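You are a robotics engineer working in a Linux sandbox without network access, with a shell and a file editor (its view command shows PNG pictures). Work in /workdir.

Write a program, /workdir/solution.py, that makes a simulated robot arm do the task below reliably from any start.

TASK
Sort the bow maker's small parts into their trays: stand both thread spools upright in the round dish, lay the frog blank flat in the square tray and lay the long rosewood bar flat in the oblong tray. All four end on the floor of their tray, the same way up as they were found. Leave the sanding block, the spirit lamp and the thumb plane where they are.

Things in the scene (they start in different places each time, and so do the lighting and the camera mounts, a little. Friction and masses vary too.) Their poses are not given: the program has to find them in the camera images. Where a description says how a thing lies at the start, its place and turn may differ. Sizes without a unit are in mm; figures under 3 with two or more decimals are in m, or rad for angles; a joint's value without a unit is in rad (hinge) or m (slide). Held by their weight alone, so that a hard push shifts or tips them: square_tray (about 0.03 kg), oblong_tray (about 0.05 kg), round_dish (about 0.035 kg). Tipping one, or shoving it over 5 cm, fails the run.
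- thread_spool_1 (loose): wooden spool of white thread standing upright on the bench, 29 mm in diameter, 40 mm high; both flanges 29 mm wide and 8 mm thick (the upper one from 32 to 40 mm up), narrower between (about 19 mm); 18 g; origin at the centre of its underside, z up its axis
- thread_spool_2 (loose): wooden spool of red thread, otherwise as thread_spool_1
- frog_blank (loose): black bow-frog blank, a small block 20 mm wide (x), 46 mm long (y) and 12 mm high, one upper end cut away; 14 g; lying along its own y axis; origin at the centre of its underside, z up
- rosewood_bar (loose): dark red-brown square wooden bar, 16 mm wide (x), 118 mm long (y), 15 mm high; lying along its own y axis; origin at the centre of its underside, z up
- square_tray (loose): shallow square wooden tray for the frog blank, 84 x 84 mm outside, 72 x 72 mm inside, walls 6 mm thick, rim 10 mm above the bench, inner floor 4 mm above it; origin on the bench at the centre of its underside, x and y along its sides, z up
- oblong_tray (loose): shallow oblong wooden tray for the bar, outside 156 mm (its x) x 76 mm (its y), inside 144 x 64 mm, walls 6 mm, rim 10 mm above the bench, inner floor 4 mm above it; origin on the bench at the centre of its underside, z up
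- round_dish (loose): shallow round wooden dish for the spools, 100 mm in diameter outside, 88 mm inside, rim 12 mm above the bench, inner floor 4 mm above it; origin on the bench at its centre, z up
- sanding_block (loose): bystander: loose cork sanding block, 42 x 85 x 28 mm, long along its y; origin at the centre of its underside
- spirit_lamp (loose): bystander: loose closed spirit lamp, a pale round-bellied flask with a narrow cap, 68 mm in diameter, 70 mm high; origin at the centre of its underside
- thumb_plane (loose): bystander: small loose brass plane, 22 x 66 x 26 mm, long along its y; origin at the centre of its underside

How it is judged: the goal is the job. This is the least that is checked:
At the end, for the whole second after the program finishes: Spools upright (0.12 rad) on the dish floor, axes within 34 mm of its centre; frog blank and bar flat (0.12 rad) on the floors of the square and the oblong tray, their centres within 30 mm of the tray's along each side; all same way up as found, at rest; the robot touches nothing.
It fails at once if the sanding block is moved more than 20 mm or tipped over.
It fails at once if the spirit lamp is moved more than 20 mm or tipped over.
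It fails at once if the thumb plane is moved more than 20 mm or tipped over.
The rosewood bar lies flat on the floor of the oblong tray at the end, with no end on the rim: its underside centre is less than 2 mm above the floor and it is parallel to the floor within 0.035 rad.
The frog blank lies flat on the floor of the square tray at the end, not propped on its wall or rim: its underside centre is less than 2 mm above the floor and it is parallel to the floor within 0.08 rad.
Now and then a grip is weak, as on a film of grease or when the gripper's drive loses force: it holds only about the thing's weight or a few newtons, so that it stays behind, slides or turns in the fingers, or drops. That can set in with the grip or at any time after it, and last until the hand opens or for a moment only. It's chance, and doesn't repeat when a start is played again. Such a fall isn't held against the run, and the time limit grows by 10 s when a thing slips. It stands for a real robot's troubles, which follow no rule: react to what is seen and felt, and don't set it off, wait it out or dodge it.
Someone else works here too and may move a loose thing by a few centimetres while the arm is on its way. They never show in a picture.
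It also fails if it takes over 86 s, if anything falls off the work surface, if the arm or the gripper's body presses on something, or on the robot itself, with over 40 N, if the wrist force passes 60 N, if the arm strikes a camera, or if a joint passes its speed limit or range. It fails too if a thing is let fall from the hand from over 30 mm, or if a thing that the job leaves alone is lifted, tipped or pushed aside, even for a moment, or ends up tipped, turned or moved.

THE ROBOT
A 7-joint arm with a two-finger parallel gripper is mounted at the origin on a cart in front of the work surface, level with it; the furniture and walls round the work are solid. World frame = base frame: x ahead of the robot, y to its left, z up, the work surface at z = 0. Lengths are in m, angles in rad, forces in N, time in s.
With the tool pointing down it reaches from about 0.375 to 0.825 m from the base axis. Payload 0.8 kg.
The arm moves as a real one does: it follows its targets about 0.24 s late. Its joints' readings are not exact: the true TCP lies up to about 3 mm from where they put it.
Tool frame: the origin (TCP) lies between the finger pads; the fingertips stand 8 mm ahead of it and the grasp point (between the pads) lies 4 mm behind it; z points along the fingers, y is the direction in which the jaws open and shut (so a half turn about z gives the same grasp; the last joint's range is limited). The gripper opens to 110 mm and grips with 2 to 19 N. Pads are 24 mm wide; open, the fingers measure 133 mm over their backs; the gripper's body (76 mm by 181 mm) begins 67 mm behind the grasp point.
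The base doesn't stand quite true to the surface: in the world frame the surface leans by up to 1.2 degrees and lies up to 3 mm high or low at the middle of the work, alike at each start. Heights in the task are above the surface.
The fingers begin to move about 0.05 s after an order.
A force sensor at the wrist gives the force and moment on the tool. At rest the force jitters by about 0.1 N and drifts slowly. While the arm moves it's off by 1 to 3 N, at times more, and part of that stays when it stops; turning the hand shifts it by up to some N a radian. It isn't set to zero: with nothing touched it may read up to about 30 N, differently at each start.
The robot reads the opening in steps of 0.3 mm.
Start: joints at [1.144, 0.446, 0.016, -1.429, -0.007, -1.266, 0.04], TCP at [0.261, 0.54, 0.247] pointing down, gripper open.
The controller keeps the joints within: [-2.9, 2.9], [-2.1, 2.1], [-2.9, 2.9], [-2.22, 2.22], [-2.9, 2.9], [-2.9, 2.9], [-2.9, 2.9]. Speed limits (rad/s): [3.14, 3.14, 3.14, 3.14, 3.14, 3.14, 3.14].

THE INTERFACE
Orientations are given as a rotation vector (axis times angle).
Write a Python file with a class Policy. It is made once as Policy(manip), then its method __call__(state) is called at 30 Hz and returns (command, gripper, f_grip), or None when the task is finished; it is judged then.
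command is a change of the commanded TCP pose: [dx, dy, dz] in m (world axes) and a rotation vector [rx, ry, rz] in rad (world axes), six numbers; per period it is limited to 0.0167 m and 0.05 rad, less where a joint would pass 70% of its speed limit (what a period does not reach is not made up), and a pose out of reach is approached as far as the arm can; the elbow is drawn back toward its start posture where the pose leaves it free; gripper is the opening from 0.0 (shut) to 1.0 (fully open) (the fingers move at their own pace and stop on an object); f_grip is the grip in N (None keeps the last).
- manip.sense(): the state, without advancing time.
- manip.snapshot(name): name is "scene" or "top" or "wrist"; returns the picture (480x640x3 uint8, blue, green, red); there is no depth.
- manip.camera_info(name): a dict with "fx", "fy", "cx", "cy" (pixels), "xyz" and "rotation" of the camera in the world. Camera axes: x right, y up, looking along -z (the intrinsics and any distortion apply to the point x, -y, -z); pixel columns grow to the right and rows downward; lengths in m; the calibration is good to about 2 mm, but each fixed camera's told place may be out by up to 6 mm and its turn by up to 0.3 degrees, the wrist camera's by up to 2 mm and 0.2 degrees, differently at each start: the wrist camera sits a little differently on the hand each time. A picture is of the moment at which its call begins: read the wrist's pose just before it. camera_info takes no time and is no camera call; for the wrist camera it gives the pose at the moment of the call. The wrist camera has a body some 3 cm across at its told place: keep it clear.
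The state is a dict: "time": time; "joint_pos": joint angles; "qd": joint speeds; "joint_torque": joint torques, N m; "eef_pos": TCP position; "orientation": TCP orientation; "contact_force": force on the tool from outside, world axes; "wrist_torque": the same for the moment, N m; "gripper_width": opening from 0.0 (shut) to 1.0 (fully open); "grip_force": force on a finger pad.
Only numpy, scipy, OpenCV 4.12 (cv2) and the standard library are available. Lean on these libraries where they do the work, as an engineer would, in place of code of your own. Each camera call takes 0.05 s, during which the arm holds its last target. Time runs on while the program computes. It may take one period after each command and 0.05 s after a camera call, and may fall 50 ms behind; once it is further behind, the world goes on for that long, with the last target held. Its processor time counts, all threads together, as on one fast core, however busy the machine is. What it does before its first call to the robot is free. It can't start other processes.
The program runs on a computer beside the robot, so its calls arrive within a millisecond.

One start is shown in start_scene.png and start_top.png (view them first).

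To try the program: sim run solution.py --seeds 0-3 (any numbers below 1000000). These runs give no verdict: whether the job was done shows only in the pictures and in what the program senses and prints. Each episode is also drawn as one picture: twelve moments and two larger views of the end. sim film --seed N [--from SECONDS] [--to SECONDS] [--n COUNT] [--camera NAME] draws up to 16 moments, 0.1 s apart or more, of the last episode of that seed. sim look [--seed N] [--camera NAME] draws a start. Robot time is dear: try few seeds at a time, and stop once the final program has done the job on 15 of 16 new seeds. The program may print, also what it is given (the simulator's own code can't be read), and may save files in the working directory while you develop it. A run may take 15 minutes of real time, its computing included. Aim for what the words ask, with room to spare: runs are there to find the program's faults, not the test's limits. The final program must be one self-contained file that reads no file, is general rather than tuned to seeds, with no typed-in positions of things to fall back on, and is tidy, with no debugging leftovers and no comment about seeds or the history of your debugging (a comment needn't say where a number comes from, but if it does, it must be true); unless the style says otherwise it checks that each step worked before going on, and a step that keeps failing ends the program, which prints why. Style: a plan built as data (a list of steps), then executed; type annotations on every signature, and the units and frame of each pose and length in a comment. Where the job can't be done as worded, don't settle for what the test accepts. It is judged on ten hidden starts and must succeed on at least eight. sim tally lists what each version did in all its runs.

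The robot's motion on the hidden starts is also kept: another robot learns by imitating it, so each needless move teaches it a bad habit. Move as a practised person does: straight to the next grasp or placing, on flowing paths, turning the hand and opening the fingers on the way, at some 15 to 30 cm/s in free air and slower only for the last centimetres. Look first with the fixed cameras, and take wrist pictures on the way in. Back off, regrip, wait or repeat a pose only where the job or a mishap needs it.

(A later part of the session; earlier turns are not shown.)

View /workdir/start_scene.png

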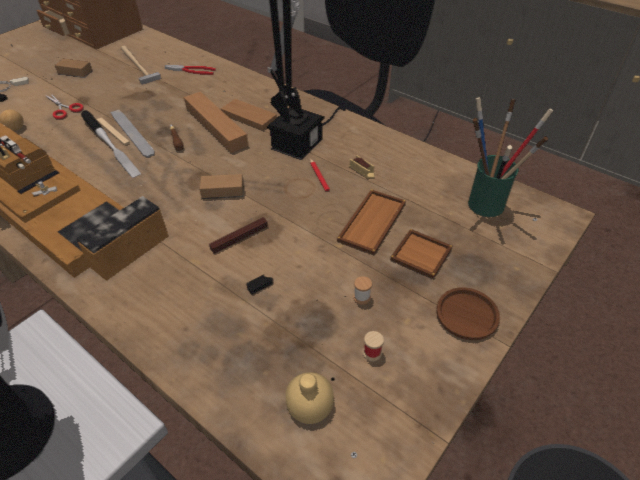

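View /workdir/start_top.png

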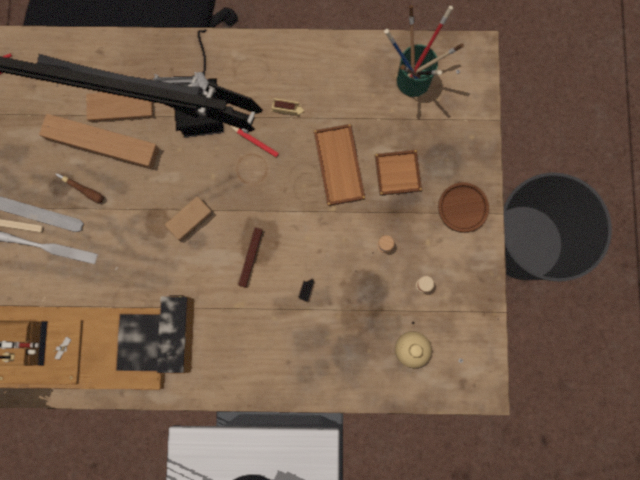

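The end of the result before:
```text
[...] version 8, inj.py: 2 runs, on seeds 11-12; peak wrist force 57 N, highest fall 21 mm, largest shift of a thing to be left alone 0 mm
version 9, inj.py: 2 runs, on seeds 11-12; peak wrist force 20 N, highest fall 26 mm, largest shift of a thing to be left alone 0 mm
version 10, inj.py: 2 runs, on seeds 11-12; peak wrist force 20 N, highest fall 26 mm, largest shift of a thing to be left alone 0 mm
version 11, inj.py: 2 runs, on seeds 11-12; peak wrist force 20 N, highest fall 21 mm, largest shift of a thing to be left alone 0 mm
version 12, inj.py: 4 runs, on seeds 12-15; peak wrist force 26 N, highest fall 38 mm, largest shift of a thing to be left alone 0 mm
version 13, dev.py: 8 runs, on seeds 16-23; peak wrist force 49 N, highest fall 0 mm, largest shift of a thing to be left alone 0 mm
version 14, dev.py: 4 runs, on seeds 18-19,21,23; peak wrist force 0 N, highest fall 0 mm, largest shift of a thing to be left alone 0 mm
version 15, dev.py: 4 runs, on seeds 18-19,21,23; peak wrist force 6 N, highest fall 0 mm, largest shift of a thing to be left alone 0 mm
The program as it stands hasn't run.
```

```bash
cd /workdir && sed -n 300,340p solution.py; sed -n 620,900p solution.py
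```

```bash
cd /workdir && sed -n 900,1222p solution.py
```

```text
    def cells(points: Array) -> Array:
        """Where points (m) of a thing at the centre show in the plane, as index offsets."""
        return np.clip(np.round((view.cast(points, level) - centre) / cell).astype(int) + pad, 0, 2 * pad).T

    def total(maps: Array, *index: Array) -> Array:
        """For each grid point, the sum of the maps at these index offsets from it."""
        result = np.zeros((rows, columns), np.float32)
        for *layer, i, j in zip(*(part.tolist() for part in index)):
            result += maps[(*layer, slice(i, i + rows), slice(j, j + columns))]
        return result

    # One map of edge strength for each of 16 outward directions, and one of colour.
    weighed = cv2.GaussianBlur(cv2.transform(colours, np.float32(kind.contrast)), (3, 3), 0)
    slope_x, slope_y = (cv2.Sobel(weighed, -1, *order, scale=-0.4) for order in ((0, 1), (1, 0)))
    edges = np.stack([step_size(np.atleast_3d(cv2.addWeighted(slope_x, np.cos(a), slope_y, np.sin(a), 0)))
                      for a in np.arange(16) * np.pi / 8])
    edges = np.clip(edges - 0.7 * np.abs(np.roll(edges, 4, axis=0)), 0, 1) * clear
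    fitting = (cv2.inRange(cv2.blur(colours, (3, 3)), kind.darkest, kind.lightest) > 0) * clear

    scores = []
    for yaw in yaws:
        points, normals = silhouette(view, thing, centre, yaw)
        rim = cells(points)
        core = cells(at_height(centre + 0.7 * (points[::2, :2] - centre), level))
        bins = np.round(np.arctan2(normals[:, 1], normals[:, 0]) * 8 / np.pi).astype(int) % 16
        visible = total(clear, *rim) / len(points)
        # Hidden outline counts half, so that a pose gains nothing by hiding from view.
        outline = total(edges, bins, *rim) / len(points) + 0.5 * (1 - visible)
        inside = total(fitting, *core) / np.maximum(total(clear, *core), 3)
        colour = np.minimum(1, 0.3 + inside) if kind.hollow else 0.2 + 0.8 * inside ** (2 if kind is SPOOL else 1)
        scores.append(outline * colour * np.minimum(1, visible / kind.needed) ** 2)
    score = np.max(scores, axis=0)
    if kind is SPOOL and slant > 0.35:  # the thread shows, and both threads are bluer than wood
        front = np.array([turn(angle) @ toward for angle in (-0.4, 0.0, 0.4)]) / np.linalg.norm(toward)
        thread = cells(at_height(centre + 0.010 * front, thing.base + 0.014))
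        score *= 1 - 0.1 * total(cv2.erode((colours[..., 1] > -0.1) * clear, np.ones((3, 3))), *thread)
    return score, yaws[np.argmax(scores, axis=0)]


def refine(view: View, thing: Thing, xy: Array, yaw: float) -> tuple[Array, float]:
    """Fit the silhouette to the picture's edges, starting from a pose (m, rad) nearby."""
    def go_level(self, z: float, speed: float, ramp: float, start: Optional[float] = None) -> Stroke:
        """Add the stroke that brings the fingertips to the height z (m)."""
        return self.add(np.array([0.0, 0.0, z - self.goal[2], 0.0]), speed, ramp, start)

    def go_over(self, pose: Array, ramp: float, start: Optional[float] = None) -> Stroke:
        """Add the level stroke that brings the hand over a pose."""
        return self.add((pose - self.goal) * [1, 1, 0, 1], TRAVEL_SPEED, ramp, start)

    def go_pitch(self, pitch: float, start: float) -> Stroke:
        """From a time (s), swing the fingers to point forward by pitch (rad) from straight down."""
        change = pitch - sum(stroke.change for stroke in self.pitchings) + np.zeros(1)
        self.pitchings.append(Stroke(start, max(abs(change[0]) / PITCH_SPEED, 0.02), 0.4, change))
        return self.pitchings[-1]

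    def halt(self) -> None:
        """Break off the move under way without going any lower."""
        self.stop_at(np.maximum(self.target, [-np.inf, -np.inf, self.pose[2], -np.inf]))

    def stop_at(self, pose: Array) -> None:
        """Drop all strokes and make for a hand pose close by."""
        self.origin, self.strokes = pose.copy(), []

    def command(self) -> Array:
        """The change of the commanded TCP pose (m, rad; world axes) that follows the target."""
        self.origin = self.origin + sum(s.change for s in self.strokes if s.end <= self.now)
        self.strokes = [s for s in self.strokes if s.end > self.now]
        x, y, z, yaw = self.target
        pitch = sum(stroke.done(self.now)[0] for stroke in self.pitchings)
        rotation = BENCH_LEAN * Rotation.from_euler("xyz", [np.pi, -pitch, yaw])
        tcp = BENCH_LEAN.apply([x, y, z]) + BENCH_ORIGIN - rotation.apply([0.0, 0.0, TIP_AHEAD])
        shift = tcp - self.sent_position
        twist = (rotation * self.sent_rotation.inv()).as_rotvec()
        shift /= max(1.0, np.linalg.norm(shift) / MAX_STEP)
        twist /= max(1.0, np.linalg.norm(twist) / MAX_TURN)
        self.sent_position += shift
        self.sent_rotation = Rotation.from_rotvec(twist) * self.sent_rotation
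        return np.concatenate([shift, twist])


# -------------------------------------------------------------------- planning
class Aim(NamedTuple):
    """Where the hand is to go, and how."""

    pose: Array  # hand pose (m, m, m, rad)
    opening: float  # m, of the fingers there, when they are not gripping
    cost: float = 0.0  # how awkward it is, as m of travel


Replan = Callable[[float], Aim]  # the aim for the latest poses, with a yaw (rad) near the given one


@dataclass(frozen=True)
class Step:
    """One entry of the plan: a method of Policy, and the part it handles."""

    action: str
    part: str = ""


def finger_prints(pose: Array, opening: float) -> Array:
    """xy points (m) that cover what lies under the fingers at a hand pose and an opening (m)."""
    across = opening / 2 + FINGER_THICKNESS * np.array([0.0, 0.5, 1.0])
    local = itertools.product(FINGER_WIDTH * np.linspace(-0.5, 0.5, 4), np.append(across, -across))
    return pose[:2] + np.array(list(local)) @ turn(pose[3]).T


def within_reach(xy: Array) -> bool:
    """Whether the hand can go down at xy (m): in the arm's reach, and clear of the bow jig's side."""
    return bool(0.36 < np.linalg.norm(xy) < 0.80 and xy[1] < GATEWAY[1])


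def headings(yaw: float, period: float, xy: Array, limit: float = 1.75) -> list[float]:
    """The hand yaws (rad) equal to yaw modulo period that are within limit of outward at xy (m)."""
    outward = float(np.arctan2(xy[1], xy[0]))
    counts = np.arange(np.ceil((outward - limit - yaw) / period), (outward + limit - yaw) / period)
    return (yaw + period * counts).tolist()


def flange_height(spool: Thing) -> float:
    """Height (m) of the middle of a fallen spool's upper flange."""
    return spool.base + axis_height(spool.lean) + FLANGE_AT * np.sin(spool.lean)


def plan_grasp(part: Thing, others: list[Thing], preferred: float) -> Aim:
    """The grasp that keeps the fingers off the other things, with a yaw (rad) near the preferred."""
    kind = part.kind
    others = [other for other in others if other.distance(part.xy) < CROWDED]
    ideal = part.base + TIP_CLEARANCE  # m, fingertip height
    shifts = (0.0, -0.012, 0.012) if kind is BAR else (0.0,)  # m, along the part
    if kind is SPOOL:  # held by its upper flange
        yaws, ideal = headings(preferred, np.pi / 10, part.xy), part.base + 0.018
    elif kind is FALLEN:  # likewise; that flange must be on the side of the hand that is pitched up
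        yaws, shifts = headings(part.yaw, 2 * np.pi, part.xy, np.pi), (FLANGE_AT * np.cos(part.lean),)
        ideal = max(ideal, flange_height(part) - 0.014)
    else:
        yaws = headings(part.yaw, np.pi, part.xy)
    aims = []
    for yaw, shift, slack in itertools.product(yaws, shifts, (0.026, 0.016, 0.009)):
        cost = 0.05 * abs(yaw - preferred) + 5 * abs(shift) + 5 * (0.026 - slack)
        if aims and cost >= min(aim.cost for aim in aims):
            continue
        pose = np.append(part.xy + turn(yaw) @ [shift, 0.0], [ideal, yaw])
        prints = np.vstack([finger_prints(pose, kind.width + slack), finger_prints(pose, kind.width)])
        pose[2] = max(ideal, relief(others, prints, 0.003) + TIP_CLEARANCE)
        cost += 40 * (pose[2] - ideal) + 0.04 * (relief(others, prints, 0.010) > pose[2])
        aims.append(Aim(pose, kind.width + slack, cost))
    return min(aims, key=lambda aim: aim.cost)


def plan_standing(here: Array, others: list[Thing]) -> Array:
    """The hand pose near here at which a spool can be stood on bare bench with the hand pitched.

    The hand points across the line from the base, where the wrist can pitch it that far.
    """
    poses = [np.array([x, y, 0.0, np.arctan2(y, x) + side * np.pi / 2]) for side in (-1, 1)
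             for x, y in grid(WORK_CENTRE + [0.02, -0.08], np.array([0.08, 0.16]), 0.02).reshape(-1, 2)]
    poses.sort(key=lambda pose: np.linalg.norm(pose[:2] - here[:2]) + 0.06 * abs(pose[3] - here[3]))
    fingers = grid(np.array([-0.01, 0.0]), np.array([0.03, 0.04]), 0.01).reshape(-1, 2)  # m, hand axes
    body = grid(np.array([-0.12, 0.0]), np.array([0.08, 0.10]), 0.02).reshape(-1, 2)  # m, hand axes
    for pose in poses:
        if (relief(others, pose[:2] + fingers @ turn(pose[3]).T, 0.01) == 0
                and relief(others, pose[:2] + body @ turn(pose[3]).T, 0.02) <= BAR.height + TRAY_FLOOR):
            return pose
    raise Mishap("there is no room to stand it up")


def is_home(part: Thing, things: dict[str, Thing]) -> bool:
    """Whether a part lies wholly on its tray's floor and, if a spool, leaves room for the other."""
    tray = things[HOMES[part.name]]
    if part.kind in (FALLEN, OVERTURNED) or tray.distance(part.footprint()).max() > -TRAY_WALL + 0.001:
        return False
    return part.kind is not SPOOL or np.linalg.norm(part.xy - tray.xy) > 0.009


def make_plan(things: dict[str, Thing], start: Array) -> list[Step]:
    """The steps for the parts not yet home, in the order of least travel from start (m) and least crowding."""
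    crowding: dict[tuple[str, frozenset[str]], float] = {}

    def cost(order: tuple[str, ...]) -> float:
        """Empty travel (m) plus the awkwardness of the grasps."""
        result, here = 0.0, start
        for index, name in enumerate(order):
            part = things[name]
            near = frozenset(other for other in things if other not in order[:index + 1]
                             and things[other].distance(part.xy) < CROWDED)
            if (name, near) not in crowding:
                crowding[name, near] = plan_grasp(part, [things[other] for other in near], 0.0).cost
            result += np.linalg.norm(part.xy - here) + crowding[name, near]
            here = things[HOMES[name]].xy
        return float(result)

    order = min(itertools.permutations(name for name in HOMES if not is_home(things[name], things)), key=cost)
    return [Step(action, name) for name in order for action in ("stand_up", "grasp", "place")] + [Step("withdraw")]


# ------------------------------------------------------------------- execution
class Policy:
    """Plans the job and executes the plan, one control period per call."""

    def __init__(self, manip: Any) -> None:
        cv2.setNumThreads(1)
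        self.manip = manip
        self.arm = Arm(manip.sense())
        self.things: dict[str, Thing] = {}
        self.held: Optional[Thing] = None
        self.hold = np.zeros(4)  # the held part's pose less the hand's, in the hand's axes (m, rad)
        self.aim = Aim(GATEWAY, FULL_OPENING)  # of the approach under way
        self.begun = self.arm.now  # s, when the current step began
        self.rest_force = self.arm.force  # N, world axes: the wrist's reading at that time
        self.picture_time = -np.inf  # s, of the last wrist picture
        self.picture_place = self.arm.pose[:2]  # m, of the hand at that time
        self.routine = self.run()

    def __call__(self, state: dict[str, Any]) -> Optional[tuple[Array, float, float]]:
        self.arm.read(state)
        try:
            next(self.routine)
        except StopIteration:
            return None
        return self.arm.command(), self.arm.wanted_opening / FULL_OPENING, GRIP_FORCE

    def run(self) -> Routine:
        """Survey, plan and execute; after a mishap, put the steps that mend it first."""
        missing = self.survey()
        if missing:
            print(f"Stopped: the fixed cameras do not show the {', '.join(missing)}.")
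            return
        plan = [Step("enter"), *make_plan(self.things, GATEWAY[:2])]
        mishaps: Counter[str] = Counter()
        while plan:
            step = plan.pop(0)
            self.begun, self.rest_force = self.arm.now, self.arm.force
            try:
                yield from getattr(self, step.action)(*([self.things[step.part]] if step.part else []))
            except Mishap as mishap:
                name = mishap.part or step.part
                print(f"{self.arm.now:.1f} s, {step.action} {name}: {mishap}")
                mishaps[name] += 1
                if mishaps[name] > MAX_MISHAPS or not name:
                    print("Stopped: this step keeps failing.")
                    return
                plan = self.mend(plan, name, isinstance(mishap, Blocked), mishaps[name])
        print(f"{self.arm.now:.1f} s: all four parts are in their trays.")

    def mend(self, plan: list[Step], name: str, blocked: bool, count: int) -> list[Step]:
        """What is left of the plan after the named part's count-th mishap."""
        self.arm.halt()
        if blocked and count == 1:
            return make_plan(self.things, self.arm.pose[:2])
        again = [Step(action, name) for action in ("recover", "stand_up", "grasp", "place")]
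        rest = [step for step in plan if step.part not in (name, "")]
        # What fails twice may be hemmed in: it waits until the other parts are cleared.
        waits = count > 1 and not self.held and self.arm.pose[2] > 0.05
        return (rest + again if waits else again + rest) + [Step("withdraw")]

    # ---- seeing
    def others(self, *left_out: Optional[Thing]) -> list[Thing]:
        """The things on the bench, but for those named and the one in the hand."""
        return [thing for thing in self.things.values()
                if not any(thing is other for other in (*left_out, self.held))]

    def crowding(self, subject: Thing) -> list[Thing]:
        """The things that a nudge could put under a finger when the subject is grasped."""
        if subject.kind.hollow:
            return []
        return [thing for thing in self.others(subject)
                if not thing.kind.hollow and thing.distance(subject.xy) < CROWDED]

    def view(self, camera: str) -> View:
        """Take a picture; what the hand and its load hide is masked."""
        self.arm.read(self.manip.sense())
        pose, info, picture = self.arm.pose, self.manip.camera_info(camera), self.manip.snapshot(camera)
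        hidden = finger_bodies(pose, self.arm.opening)
        if camera != "wrist":
            hidden += [box(pose, (-0.045, -0.095, 0.075), (0.045, 0.095, 0.16)),
                       box(pose, (-0.06, -0.06, 0.16), (0.06, 0.06, 0.35))]
        if self.held:
            kind, (x, _, z, _) = self.held.kind, self.hold
            hidden.append(box(pose, (x - kind.length / 2 - 0.005, -kind.width / 2 - 0.003, z),
                              (x + kind.length / 2 + 0.005, kind.width / 2 + 0.003, z + kind.height)))
        return View(info, picture, self.others(), hidden)

    def survey(self) -> list[str]:
        """Find everything with the fixed cameras; return the names of needed things not found."""
        top, scene = self.view("top"), self.view("scene")
        for name, kind in KINDS.items():
            thing = Thing(name, kind, WORK_CENTRE)
            if find_in_both(top, scene, thing, self.others(), WORK_HALF):
                thing.last_upright = thing.xy
                self.things[name] = thing
        self.arm.read(self.manip.sense())
        return sorted({*HOMES, *HOMES.values()} - set(self.things))

    def settle(self, part: Thing) -> None:
        """Work out how high a part rests: on the bench, on a tray's floor or propped on a rim."""
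        part.base = 0.0
        if part.kind is not FALLEN:
            part.last_upright = part.xy
        for tray in (thing for thing in self.others() if thing.kind.hollow):
            depth = tray.distance(part.footprint())
            if depth.max() < -TRAY_WALL + 0.002:
                part.base = TRAY_FLOOR
            elif depth.min() < -0.003 and part.kind is not FALLEN:
                part.base = max(part.base, 0.7 * tray.top if depth.mean() < 0 else 0.4 * tray.top)

    def look(self, subject: Thing, reach: float = 0.054, swing: float = 0.45) -> None:
        """Take a wrist picture and update the subject, and the nearest other things in sight.

        The subject is sought within reach (m) and swing (rad) of its believed pose.
        """
        view = self.view("wrist")
        self.picture_time, self.picture_place = self.arm.now, self.arm.pose[:2]
        close = self.crowding(subject)
        shown = sorted((thing for thing in self.others(subject, *close) if in_sight(view, thing)),
                       key=lambda thing: thing.distance(subject.xy))
        for thing in [subject, *close, *shown][:max(3, 1 + len(close))]:
            scope = (reach, swing) if thing is subject else (0.046, 0.3)
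            if find_nearby(view, thing, self.others(thing), *scope):
                thing.seen = self.picture_time
                if thing.name in HOMES:
                    self.settle(thing)
```

```text
                    self.settle(thing)
            elif in_sight(view, thing):
                thing.seen = -np.inf
        self.arm.read(self.manip.sense())

    def identify(self, thing: Thing, find: Finder, least: float) -> bool:
        """Search for a lost thing in each way it may have landed; it must score at least least."""
        kinds = next((pair for pair in ((SPOOL, FALLEN), (FROG, OVERTURNED)) if thing.kind in pair), (thing.kind,))
        guesses = [replace(thing, kind=kind, lean=0.0, seen=-np.inf) for kind in kinds]
        scores = [find(guess, self.others(thing)) * within_reach(guess.xy) for guess in guesses]
        self.arm.read(self.manip.sense())
        print("identify", thing.name, np.round(scores, 2), [(g.xy.round(3), round(g.yaw, 2), round(g.lean, 2)) for g in guesses])  #DEV
        if max(scores) < least:
            return False
        scores[0] += 0.05  # in doubt, it is the way up that it was
        vars(thing).update(vars(guesses[int(np.argmax(scores))]))
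        if thing.name in HOMES:
            self.settle(thing)
        return True

    def wrist_finder(self, reach: float) -> Finder:
        """Take a wrist picture; the result searches it within reach (m) of a thing's believed place."""
        view = self.view("wrist")
        return lambda thing, others: find_anew(view, thing, others, reach)

    def refind(self, thing: Thing) -> None:
        """Look for a lost thing with the fixed cameras: both together, then the oblique one alone."""
        scene, top = self.view("scene"), self.view("top")
        finders: list[Finder] = [
            lambda guess, others: (find_fallen(scene, guess, others, 0.15) if guess.kind is FALLEN
                                   else find_in_both(top, scene, guess, others, np.full(2, 0.15))),
            lambda guess, others: find_anew(scene, guess, others, 0.09)]
        if not any(self.identify(thing, find, CLEAR_SCORE) for find in finders):
            raise Mishap(f"no camera shows the {thing.name}")

    def picture_due(self, subject: Thing) -> bool:
        """Whether it is time for a wrist picture, and much of the subject would be in it."""
        if self.arm.now - self.picture_time < PICTURE_GAP or self.arm.pose[2] > 0.2:
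            return False
        pixels = Camera(self.manip.camera_info("wrist")).project(at_height(subject.footprint(), subject.top))
        return bool(np.all((pixels > 0) & (pixels < WRIST_WINDOW), axis=1).mean() > subject.kind.needed)

    # ---- moving
    def tick(self) -> Routine:
        """Let one period pass; notice a knock or a lost part."""
        yield
        arm = self.arm
        if np.linalg.norm(arm.force - self.rest_force) > KNOCK_FORCE:
            arm.stop_at(arm.pose)
            raise Mishap("the hand knocked against something")
        if self.held and arm.grip > 0.2 and arm.opening > self.held.kind.width - 0.005:
            self.held.last_upright = arm.pose[:2]
        if self.held and arm.opening < self.held.kind.width - 0.005:
            self.let_go(self.held)
            raise Mishap("it slipped out of the fingers")

    def swept(self, pose: Array, opening: float) -> Array:
        """xy points (m) under the load, or the empty fingers up to an opening (m), at a hand pose."""
        if not self.held:
            return np.vstack([finger_prints(pose, share * opening) for share in (0.3, 1.0)])
        load = self.held.kind.outline[0][::2] + self.hold[:2]
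        return np.vstack([finger_prints(pose, self.arm.opening), pose[:2] + load @ turn(pose[3]).T])

    def travel_level(self, pose: Array, subject: Thing) -> float:
        """The fingertip height (m) at which the way to a hand pose over the subject is clear."""
        points = np.vstack([self.swept(p, FULL_OPENING) for p in np.linspace(self.arm.goal, pose, 16)])
        tallest = max(thing.height_under(points, 0.004 if subject.distance(thing.xy) < 0 else 0.025)
                      for thing in self.others())
        if self.held:
            return max(CARRY_LEVEL, tallest + HEADROOM) - self.hold[2]
        return max(EMPTY_LEVEL, tallest + HEADROOM)

    def approach(self, subject: Thing, replan: Replan) -> Routine:
        """Rise, cross and sink to self.aim in one arc, following the subject by eye."""
        yield from self.lift_off(subject)
        deadline = self.arm.go_over(self.aim.pose, 0.4).end + 1.2  # s
        for _ in range(3):
            yield from self.cross(subject, replan, deadline)
            if (yield from self.sink(subject, replan)):
                return
            deadline = self.arm.now + 1.5
        raise Mishap(f"the {subject.name} does not stay in its place")

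    def lift_off(self, subject: Thing) -> Routine:
        """Start up to the travel level; end once the hand may move sideways."""
        arm, level = self.arm, self.travel_level(self.aim.pose, subject)
        arm.go_level(level, LIFT_SPEED, 0.3)
        hanging = -self.hold[2] if self.held else 0.0  # m, of the load below the fingertips
        free = hanging + max(0.006, relief(self.others(), self.swept(arm.goal, 0.055), 0.02))  # m
        while arm.target[2] < min(free, level - 0.002):
            yield from self.tick()

    def follow(self, subject: Thing, replan: Replan) -> float:
        """Look at the subject and aim anew; return how far (m) the aim is from the hand's goal."""
        self.look(subject)
        self.aim = replan(self.aim.pose[3])
        change = self.aim.pose - self.arm.goal
        return float(np.linalg.norm(change[:2]) + abs(change[3]) * subject.kind.length / 3)

    def cross(self, subject: Thing, replan: Replan, deadline: float) -> Routine:
        """Travel until the hand is nearly over the aim; the subject must be seen by the deadline (s)."""
        arm = self.arm
        while True:
            if not self.held and arm.pose[2] > arm.goal[2] - 0.022:
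                arm.wanted_opening = FULL_OPENING  # lets the wrist camera see where the fingers will land
            if self.picture_due(subject) and self.follow(subject, replan) > 0.0004:
                arm.go_level(max(arm.goal[2], self.travel_level(self.aim.pose, subject)), LIFT_SPEED, 0.3)
                arm.go_over(self.aim.pose, 0.4)
            remaining = arm.goal - arm.target
            near = np.linalg.norm(remaining[:2]) < 0.022 and abs(remaining[3]) < 0.15
            checked = not self.crowding(subject) or np.linalg.norm(self.picture_place - arm.goal[:2]) < 0.045
            if subject.seen >= self.begun and near and checked:
                return
            if arm.now > deadline + 2.5 * (subject.seen >= self.begun):
                raise Mishap(f"the {subject.name} is not where it was")
            yield from self.tick()

    def sink(self, subject: Thing, replan: Replan) -> Generator[None, None, bool]:
        """Go down to the aim with an eye on the subject; return False if that moves away."""
        arm, depth = self.arm, self.aim.pose[2]
        for _ in self.lower(depth):
            if not self.held:
                arm.wanted_opening = self.aim.opening
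            if arm.pose[2] > depth + 0.016 and self.picture_due(subject):
                error = self.follow(subject, replan)
                mendable = 0.008 + 0.2 * max(arm.target[2] - depth, 0.0)  # m, on the way down
                if error > mendable or subject.seen < self.begun or abs(self.aim.pose[2] - depth) > 0.005:
                    arm.halt()
                    arm.go_level(self.travel_level(self.aim.pose, subject), LIFT_SPEED, 0.3)
                    arm.go_over(self.aim.pose, 0.4, arm.now + 0.2)
                    return False
                arm.go_over(self.aim.pose, 0.3)
            yield
        return True

    def lower(self, depth: float) -> Routine:
        """Bring the fingertips down to a height (m), slowly at the end, or until the load touches."""
        arm, free_force = self.arm, self.arm.force[2]  # N
        fast = arm.go_level(depth + TOUCH_ZONE, SINK_SPEED, 0.35)
        arm.go_level(depth - OVERDRIVE, TOUCH_SPEED, 0.15, fast.end - 0.3)
        early = 0.0004 if self.held else 0.0022  # m; the empty hand sinks the rest as the fingers close
        while arm.pose[2] > depth + early and arm.now < fast.end + 1.0:
            if arm.pose[2] > depth + 0.03:
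                free_force += 0.1 * (arm.force[2] - free_force)
            elif arm.force[2] - free_force > TOUCH_FORCE * (1 if arm.pose[2] < depth + TOUCH_ZONE else 2):
                arm.stop_at(np.array([*arm.goal[:2], arm.pose[2], arm.goal[3]]))
                if arm.pose[2] < depth + (0.02 if self.held else 0.004):  # a load may have slid down
                    return
                raise Mishap("it came down on something")
            yield from self.tick()
        arm.go_level(depth + (0.0 if self.held else 0.0006), LIFT_SPEED, 0.05)

    def straighten(self, level: float) -> Routine:
        """Lift the pitched hand to a fingertip height (m) and point it down again."""
        rise = self.arm.go_level(level, LIFT_SPEED, 0.3)
        swing = self.arm.go_pitch(0.0, rise.end - 0.3)
        yield from self.wait_until(lambda: self.arm.now > swing.end, 3.0)

    def wait_until(self, done: Callable[[], bool], limit: float) -> Routine:
        """Let periods pass until done() holds, for at most limit (s)."""
        deadline = self.arm.now + limit
        while not done() and self.arm.now < deadline:
            yield

    def squeeze(self, part: Thing) -> Routine:
        """Close the fingers on a part and check their width and force; renew a weak grip."""
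        arm = self.arm
        for _ in range(3):
            arm.wanted_opening = 0.0
            yield from self.wait_until(lambda: arm.grip > 0.6 * GRIP_FORCE, 0.6)
            if abs(arm.opening - part.kind.width) > 0.004:
                raise Mishap(f"the fingers closed to {arm.opening * 1000:.0f} mm")
            if arm.grip > 0.6 * GRIP_FORCE:
                return
            print(f"{arm.now:.1f} s, {part.name}: the grip is only {arm.grip:.1f} N")
            yield from self.release(part)
        raise Mishap("the grip stays weak")

    def release(self, part: Thing) -> Routine:
        """Open the fingers just clear of a part."""
        arm = self.arm
        arm.wanted_opening = min(self.aim.opening, part.kind.width + 0.012)
        yield from self.wait_until(lambda: arm.opening > arm.wanted_opening - 0.004, 1.0)

    def let_go(self, part: Thing) -> None:
        """Note that a part has left the hand, at about the place where it was last felt."""
        yaw = self.arm.pose[3]
        part.xy, part.yaw = part.last_upright + turn(yaw) @ self.hold[:2], yaw + self.hold[3]
        part.seen, self.held = -np.inf, None
        self.settle(part)

    # ---- the steps of the plan
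    def enter(self) -> Routine:
        """Swing in from the start pose; the next step takes over before the hand slows."""
        arm = self.arm
        arm.go_level(OVER_POST, LIFT_SPEED, 0.3)
        crossing = arm.go_over(GATEWAY, 0.5, arm.now + 0.1)
        arm.go_level(GATEWAY[2], LIFT_SPEED, 0.5, crossing.start + 0.5 * crossing.cruise)
        while arm.now < crossing.end - 0.48:
            yield from self.tick()

    def grasp(self, part: Thing) -> Routine:
        """Close the fingers on a part, unless it is in its tray already."""
        arm, tray = self.arm, self.things[HOMES[part.name]]
        if self.held is part or is_home(part, self.things):
            return
        if part.kind is OVERTURNED:
            raise Mishap("it has landed upside down, and this program cannot turn it back")

        def replan(yaw: float) -> Aim:
            aim = plan_grasp(part, self.others(part), yaw)
            if aim.pose[2] > part.top - 0.005 and part.seen >= self.begun:
                raise Blocked("there is no room for the fingers beside it")
            if abs(aim.pose[3] - np.arctan2(part.xy[1], part.xy[0])) > YAW_RANGE:
                raise Mishap("the wrist cannot turn far enough to grasp it")
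            return aim

        outward = np.arctan2(tray.xy[1], tray.xy[0])  # rad
        self.aim = replan(0.5 * (arm.goal[3] + outward))
        yield from self.approach(part, replan)
        yield from self.squeeze(part)
        along = float((part.xy - arm.pose[:2]) @ turn(arm.pose[3])[:, 0])
        reversal = np.pi * round((part.yaw - arm.pose[3]) / np.pi)
        part.last_upright = arm.pose[:2]
        self.held, self.hold = part, np.array([along, 0.0, part.base - arm.pose[2], reversal])

    def plan_placing(self, part: Thing, preferred: float) -> Aim:
        """The hand pose that sets the held part into its tray, with a yaw (rad) near the preferred."""
        tray = self.things[HOMES[part.name]]
        xy, yaw, period = tray.xy, tray.yaw, tray.kind.period
        if part.kind is SPOOL:  # the first stands at the far side, the second opposite the first
            first = [other for other in self.others()
                     if other.kind in (SPOOL, FALLEN) and tray.distance(other.xy) < 0]
            if first:
                away = tray.xy - first[0].xy
                yaw, offset = np.arctan2(away[1], away[0]), max(SPOOL_SLOT, 0.035 - np.linalg.norm(away))
            else:
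                yaw, offset = preferred, SPOOL_SLOT
            xy, period = xy + turn(yaw) @ [min(offset, 0.026), 0.0], np.pi
        yaw = min(headings(yaw, period, xy), key=lambda option: abs(option - preferred))
        tips = TRAY_FLOOR + max(-self.hold[2], TIP_CLEARANCE)
        return Aim(np.append(xy - turn(yaw) @ self.hold[:2], [tips, yaw]), part.kind.width + 0.012)

    def place(self, part: Thing) -> Routine:
        """Set the held part down in its tray, let go, and see that it is there."""
        arm, tray = self.arm, self.things[HOMES[part.name]]
        if self.held is not part:
            return

        def replan(yaw: float) -> Aim:
            return self.plan_placing(part, yaw)

        outward = np.arctan2(tray.xy[1], tray.xy[0])  # rad
        self.aim = replan(np.clip(arm.goal[3], outward - 0.5, outward + 0.5))
        yield from self.approach(tray, replan)
        self.let_go(part)
        part.seen = self.begun  # its place is known from the hand's
        yield from self.release(part)
        self.look(part, reach=0.02, swing=0.2)
        if part.seen < self.picture_time or not is_home(part, self.things):
            raise Mishap("it is not seen on the floor of its tray")

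    def recover(self, part: Thing) -> Routine:
        """Get clear after a mishap and find the part again or, if it is still held, its tray."""
        arm = self.arm
        if self.held:
            tray = self.things[HOMES[part.name]]
            arm.go_level(LOOK_LEVEL, LIFT_SPEED, 0.3)
            yield from self.wait_until(lambda: arm.pose[2] > LOOK_LEVEL - 0.005, 1.5)
            if not self.identify(tray, self.wrist_finder(0.07), FAIR_SCORE):
                self.refind(tray)
            return
        if arm.grip > 0.5 and arm.opening > 0.005:
            arm.wanted_opening = arm.opening + 0.010
            yield from self.wait_until(lambda: arm.opening > arm.wanted_opening - 0.004, 0.5)
        over = np.append(part.xy, [0.0, arm.goal[3]])
        arm.go_level(max(LOOK_LEVEL, self.travel_level(over, part)), LIFT_SPEED, 0.3)
        yield from self.wait_until(lambda: arm.target[2] > 0.05, 1.0)
        arm.go_over(over, 0.4)
        yield from self.wait_until(lambda: arm.pose[2] > arm.goal[2] - 0.03, 1.0)
        arm.wanted_opening = FULL_OPENING
        yield from self.wait_until(lambda: np.linalg.norm((arm.goal - arm.pose)[:3]) < 0.012, 3.0)
        if self.identify(part, self.wrist_finder(0.08), 0.8):
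            return
        yield from self.wait_until(lambda: False, 0.4)  # it may still be rolling
        if not self.identify(part, self.wrist_finder(0.1), 0.7):
            self.refind(part)

    def stand_up(self, spool: Thing) -> Routine:
        """If a spool has fallen over, pick it up, pitch the hand and set it on its base."""
        arm = self.arm
        if spool.kind is not FALLEN or self.held:
            return
        yield from self.grasp(spool)
        pose, level = plan_standing(arm.goal, self.others()), 0.09  # m; the body clears the spirit lamp
        pitch = min(STANDING_PITCH, np.pi / 2 - spool.lean)  # rad
        rise = flange_height(spool) - arm.pose[2]  # m, of the gripped flange above the fingertips
        depth = axis_height(spool.lean + pitch) + FLANGE_AT * np.sin(spool.lean + pitch) - rise * np.cos(pitch)
        try:
            lift = arm.go_level(level, LIFT_SPEED, 0.3)
            crossing = arm.go_over(pose, 0.4, lift.end - 0.3)
            swing = arm.go_pitch(pitch, max(lift.end - 0.2, crossing.end - 0.9))
            while arm.now < swing.end:
                yield from self.tick()
            yield from self.lower(depth)
            self.let_go(spool)
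            spool.kind, spool.base, spool.lean = SPOOL, 0.0, 0.0
            arm.wanted_opening = SPOOL.width + 0.03
            yield from self.wait_until(lambda: arm.opening > arm.wanted_opening - 0.004, 1.0)
        except Mishap:
            yield from self.straighten(level)
            raise
        yield from self.straighten(level)

    def withdraw(self) -> Routine:
        """Lift the hand clear and check that every part is still in its tray."""
        arm = self.arm
        arm.go_level(max(arm.goal[2], EMPTY_LEVEL), LIFT_SPEED, 0.3)
        yield from self.wait_until(lambda: arm.pose[2] > arm.goal[2] - 0.004, 2.0)
        self.look(min((self.things[name] for name in HOMES), key=lambda part: part.distance(arm.pose[:2])))
        for name in HOMES:
            if not is_home(self.things[name], self.things):
                raise Mishap("it is no longer on the floor of its tray", name)
```

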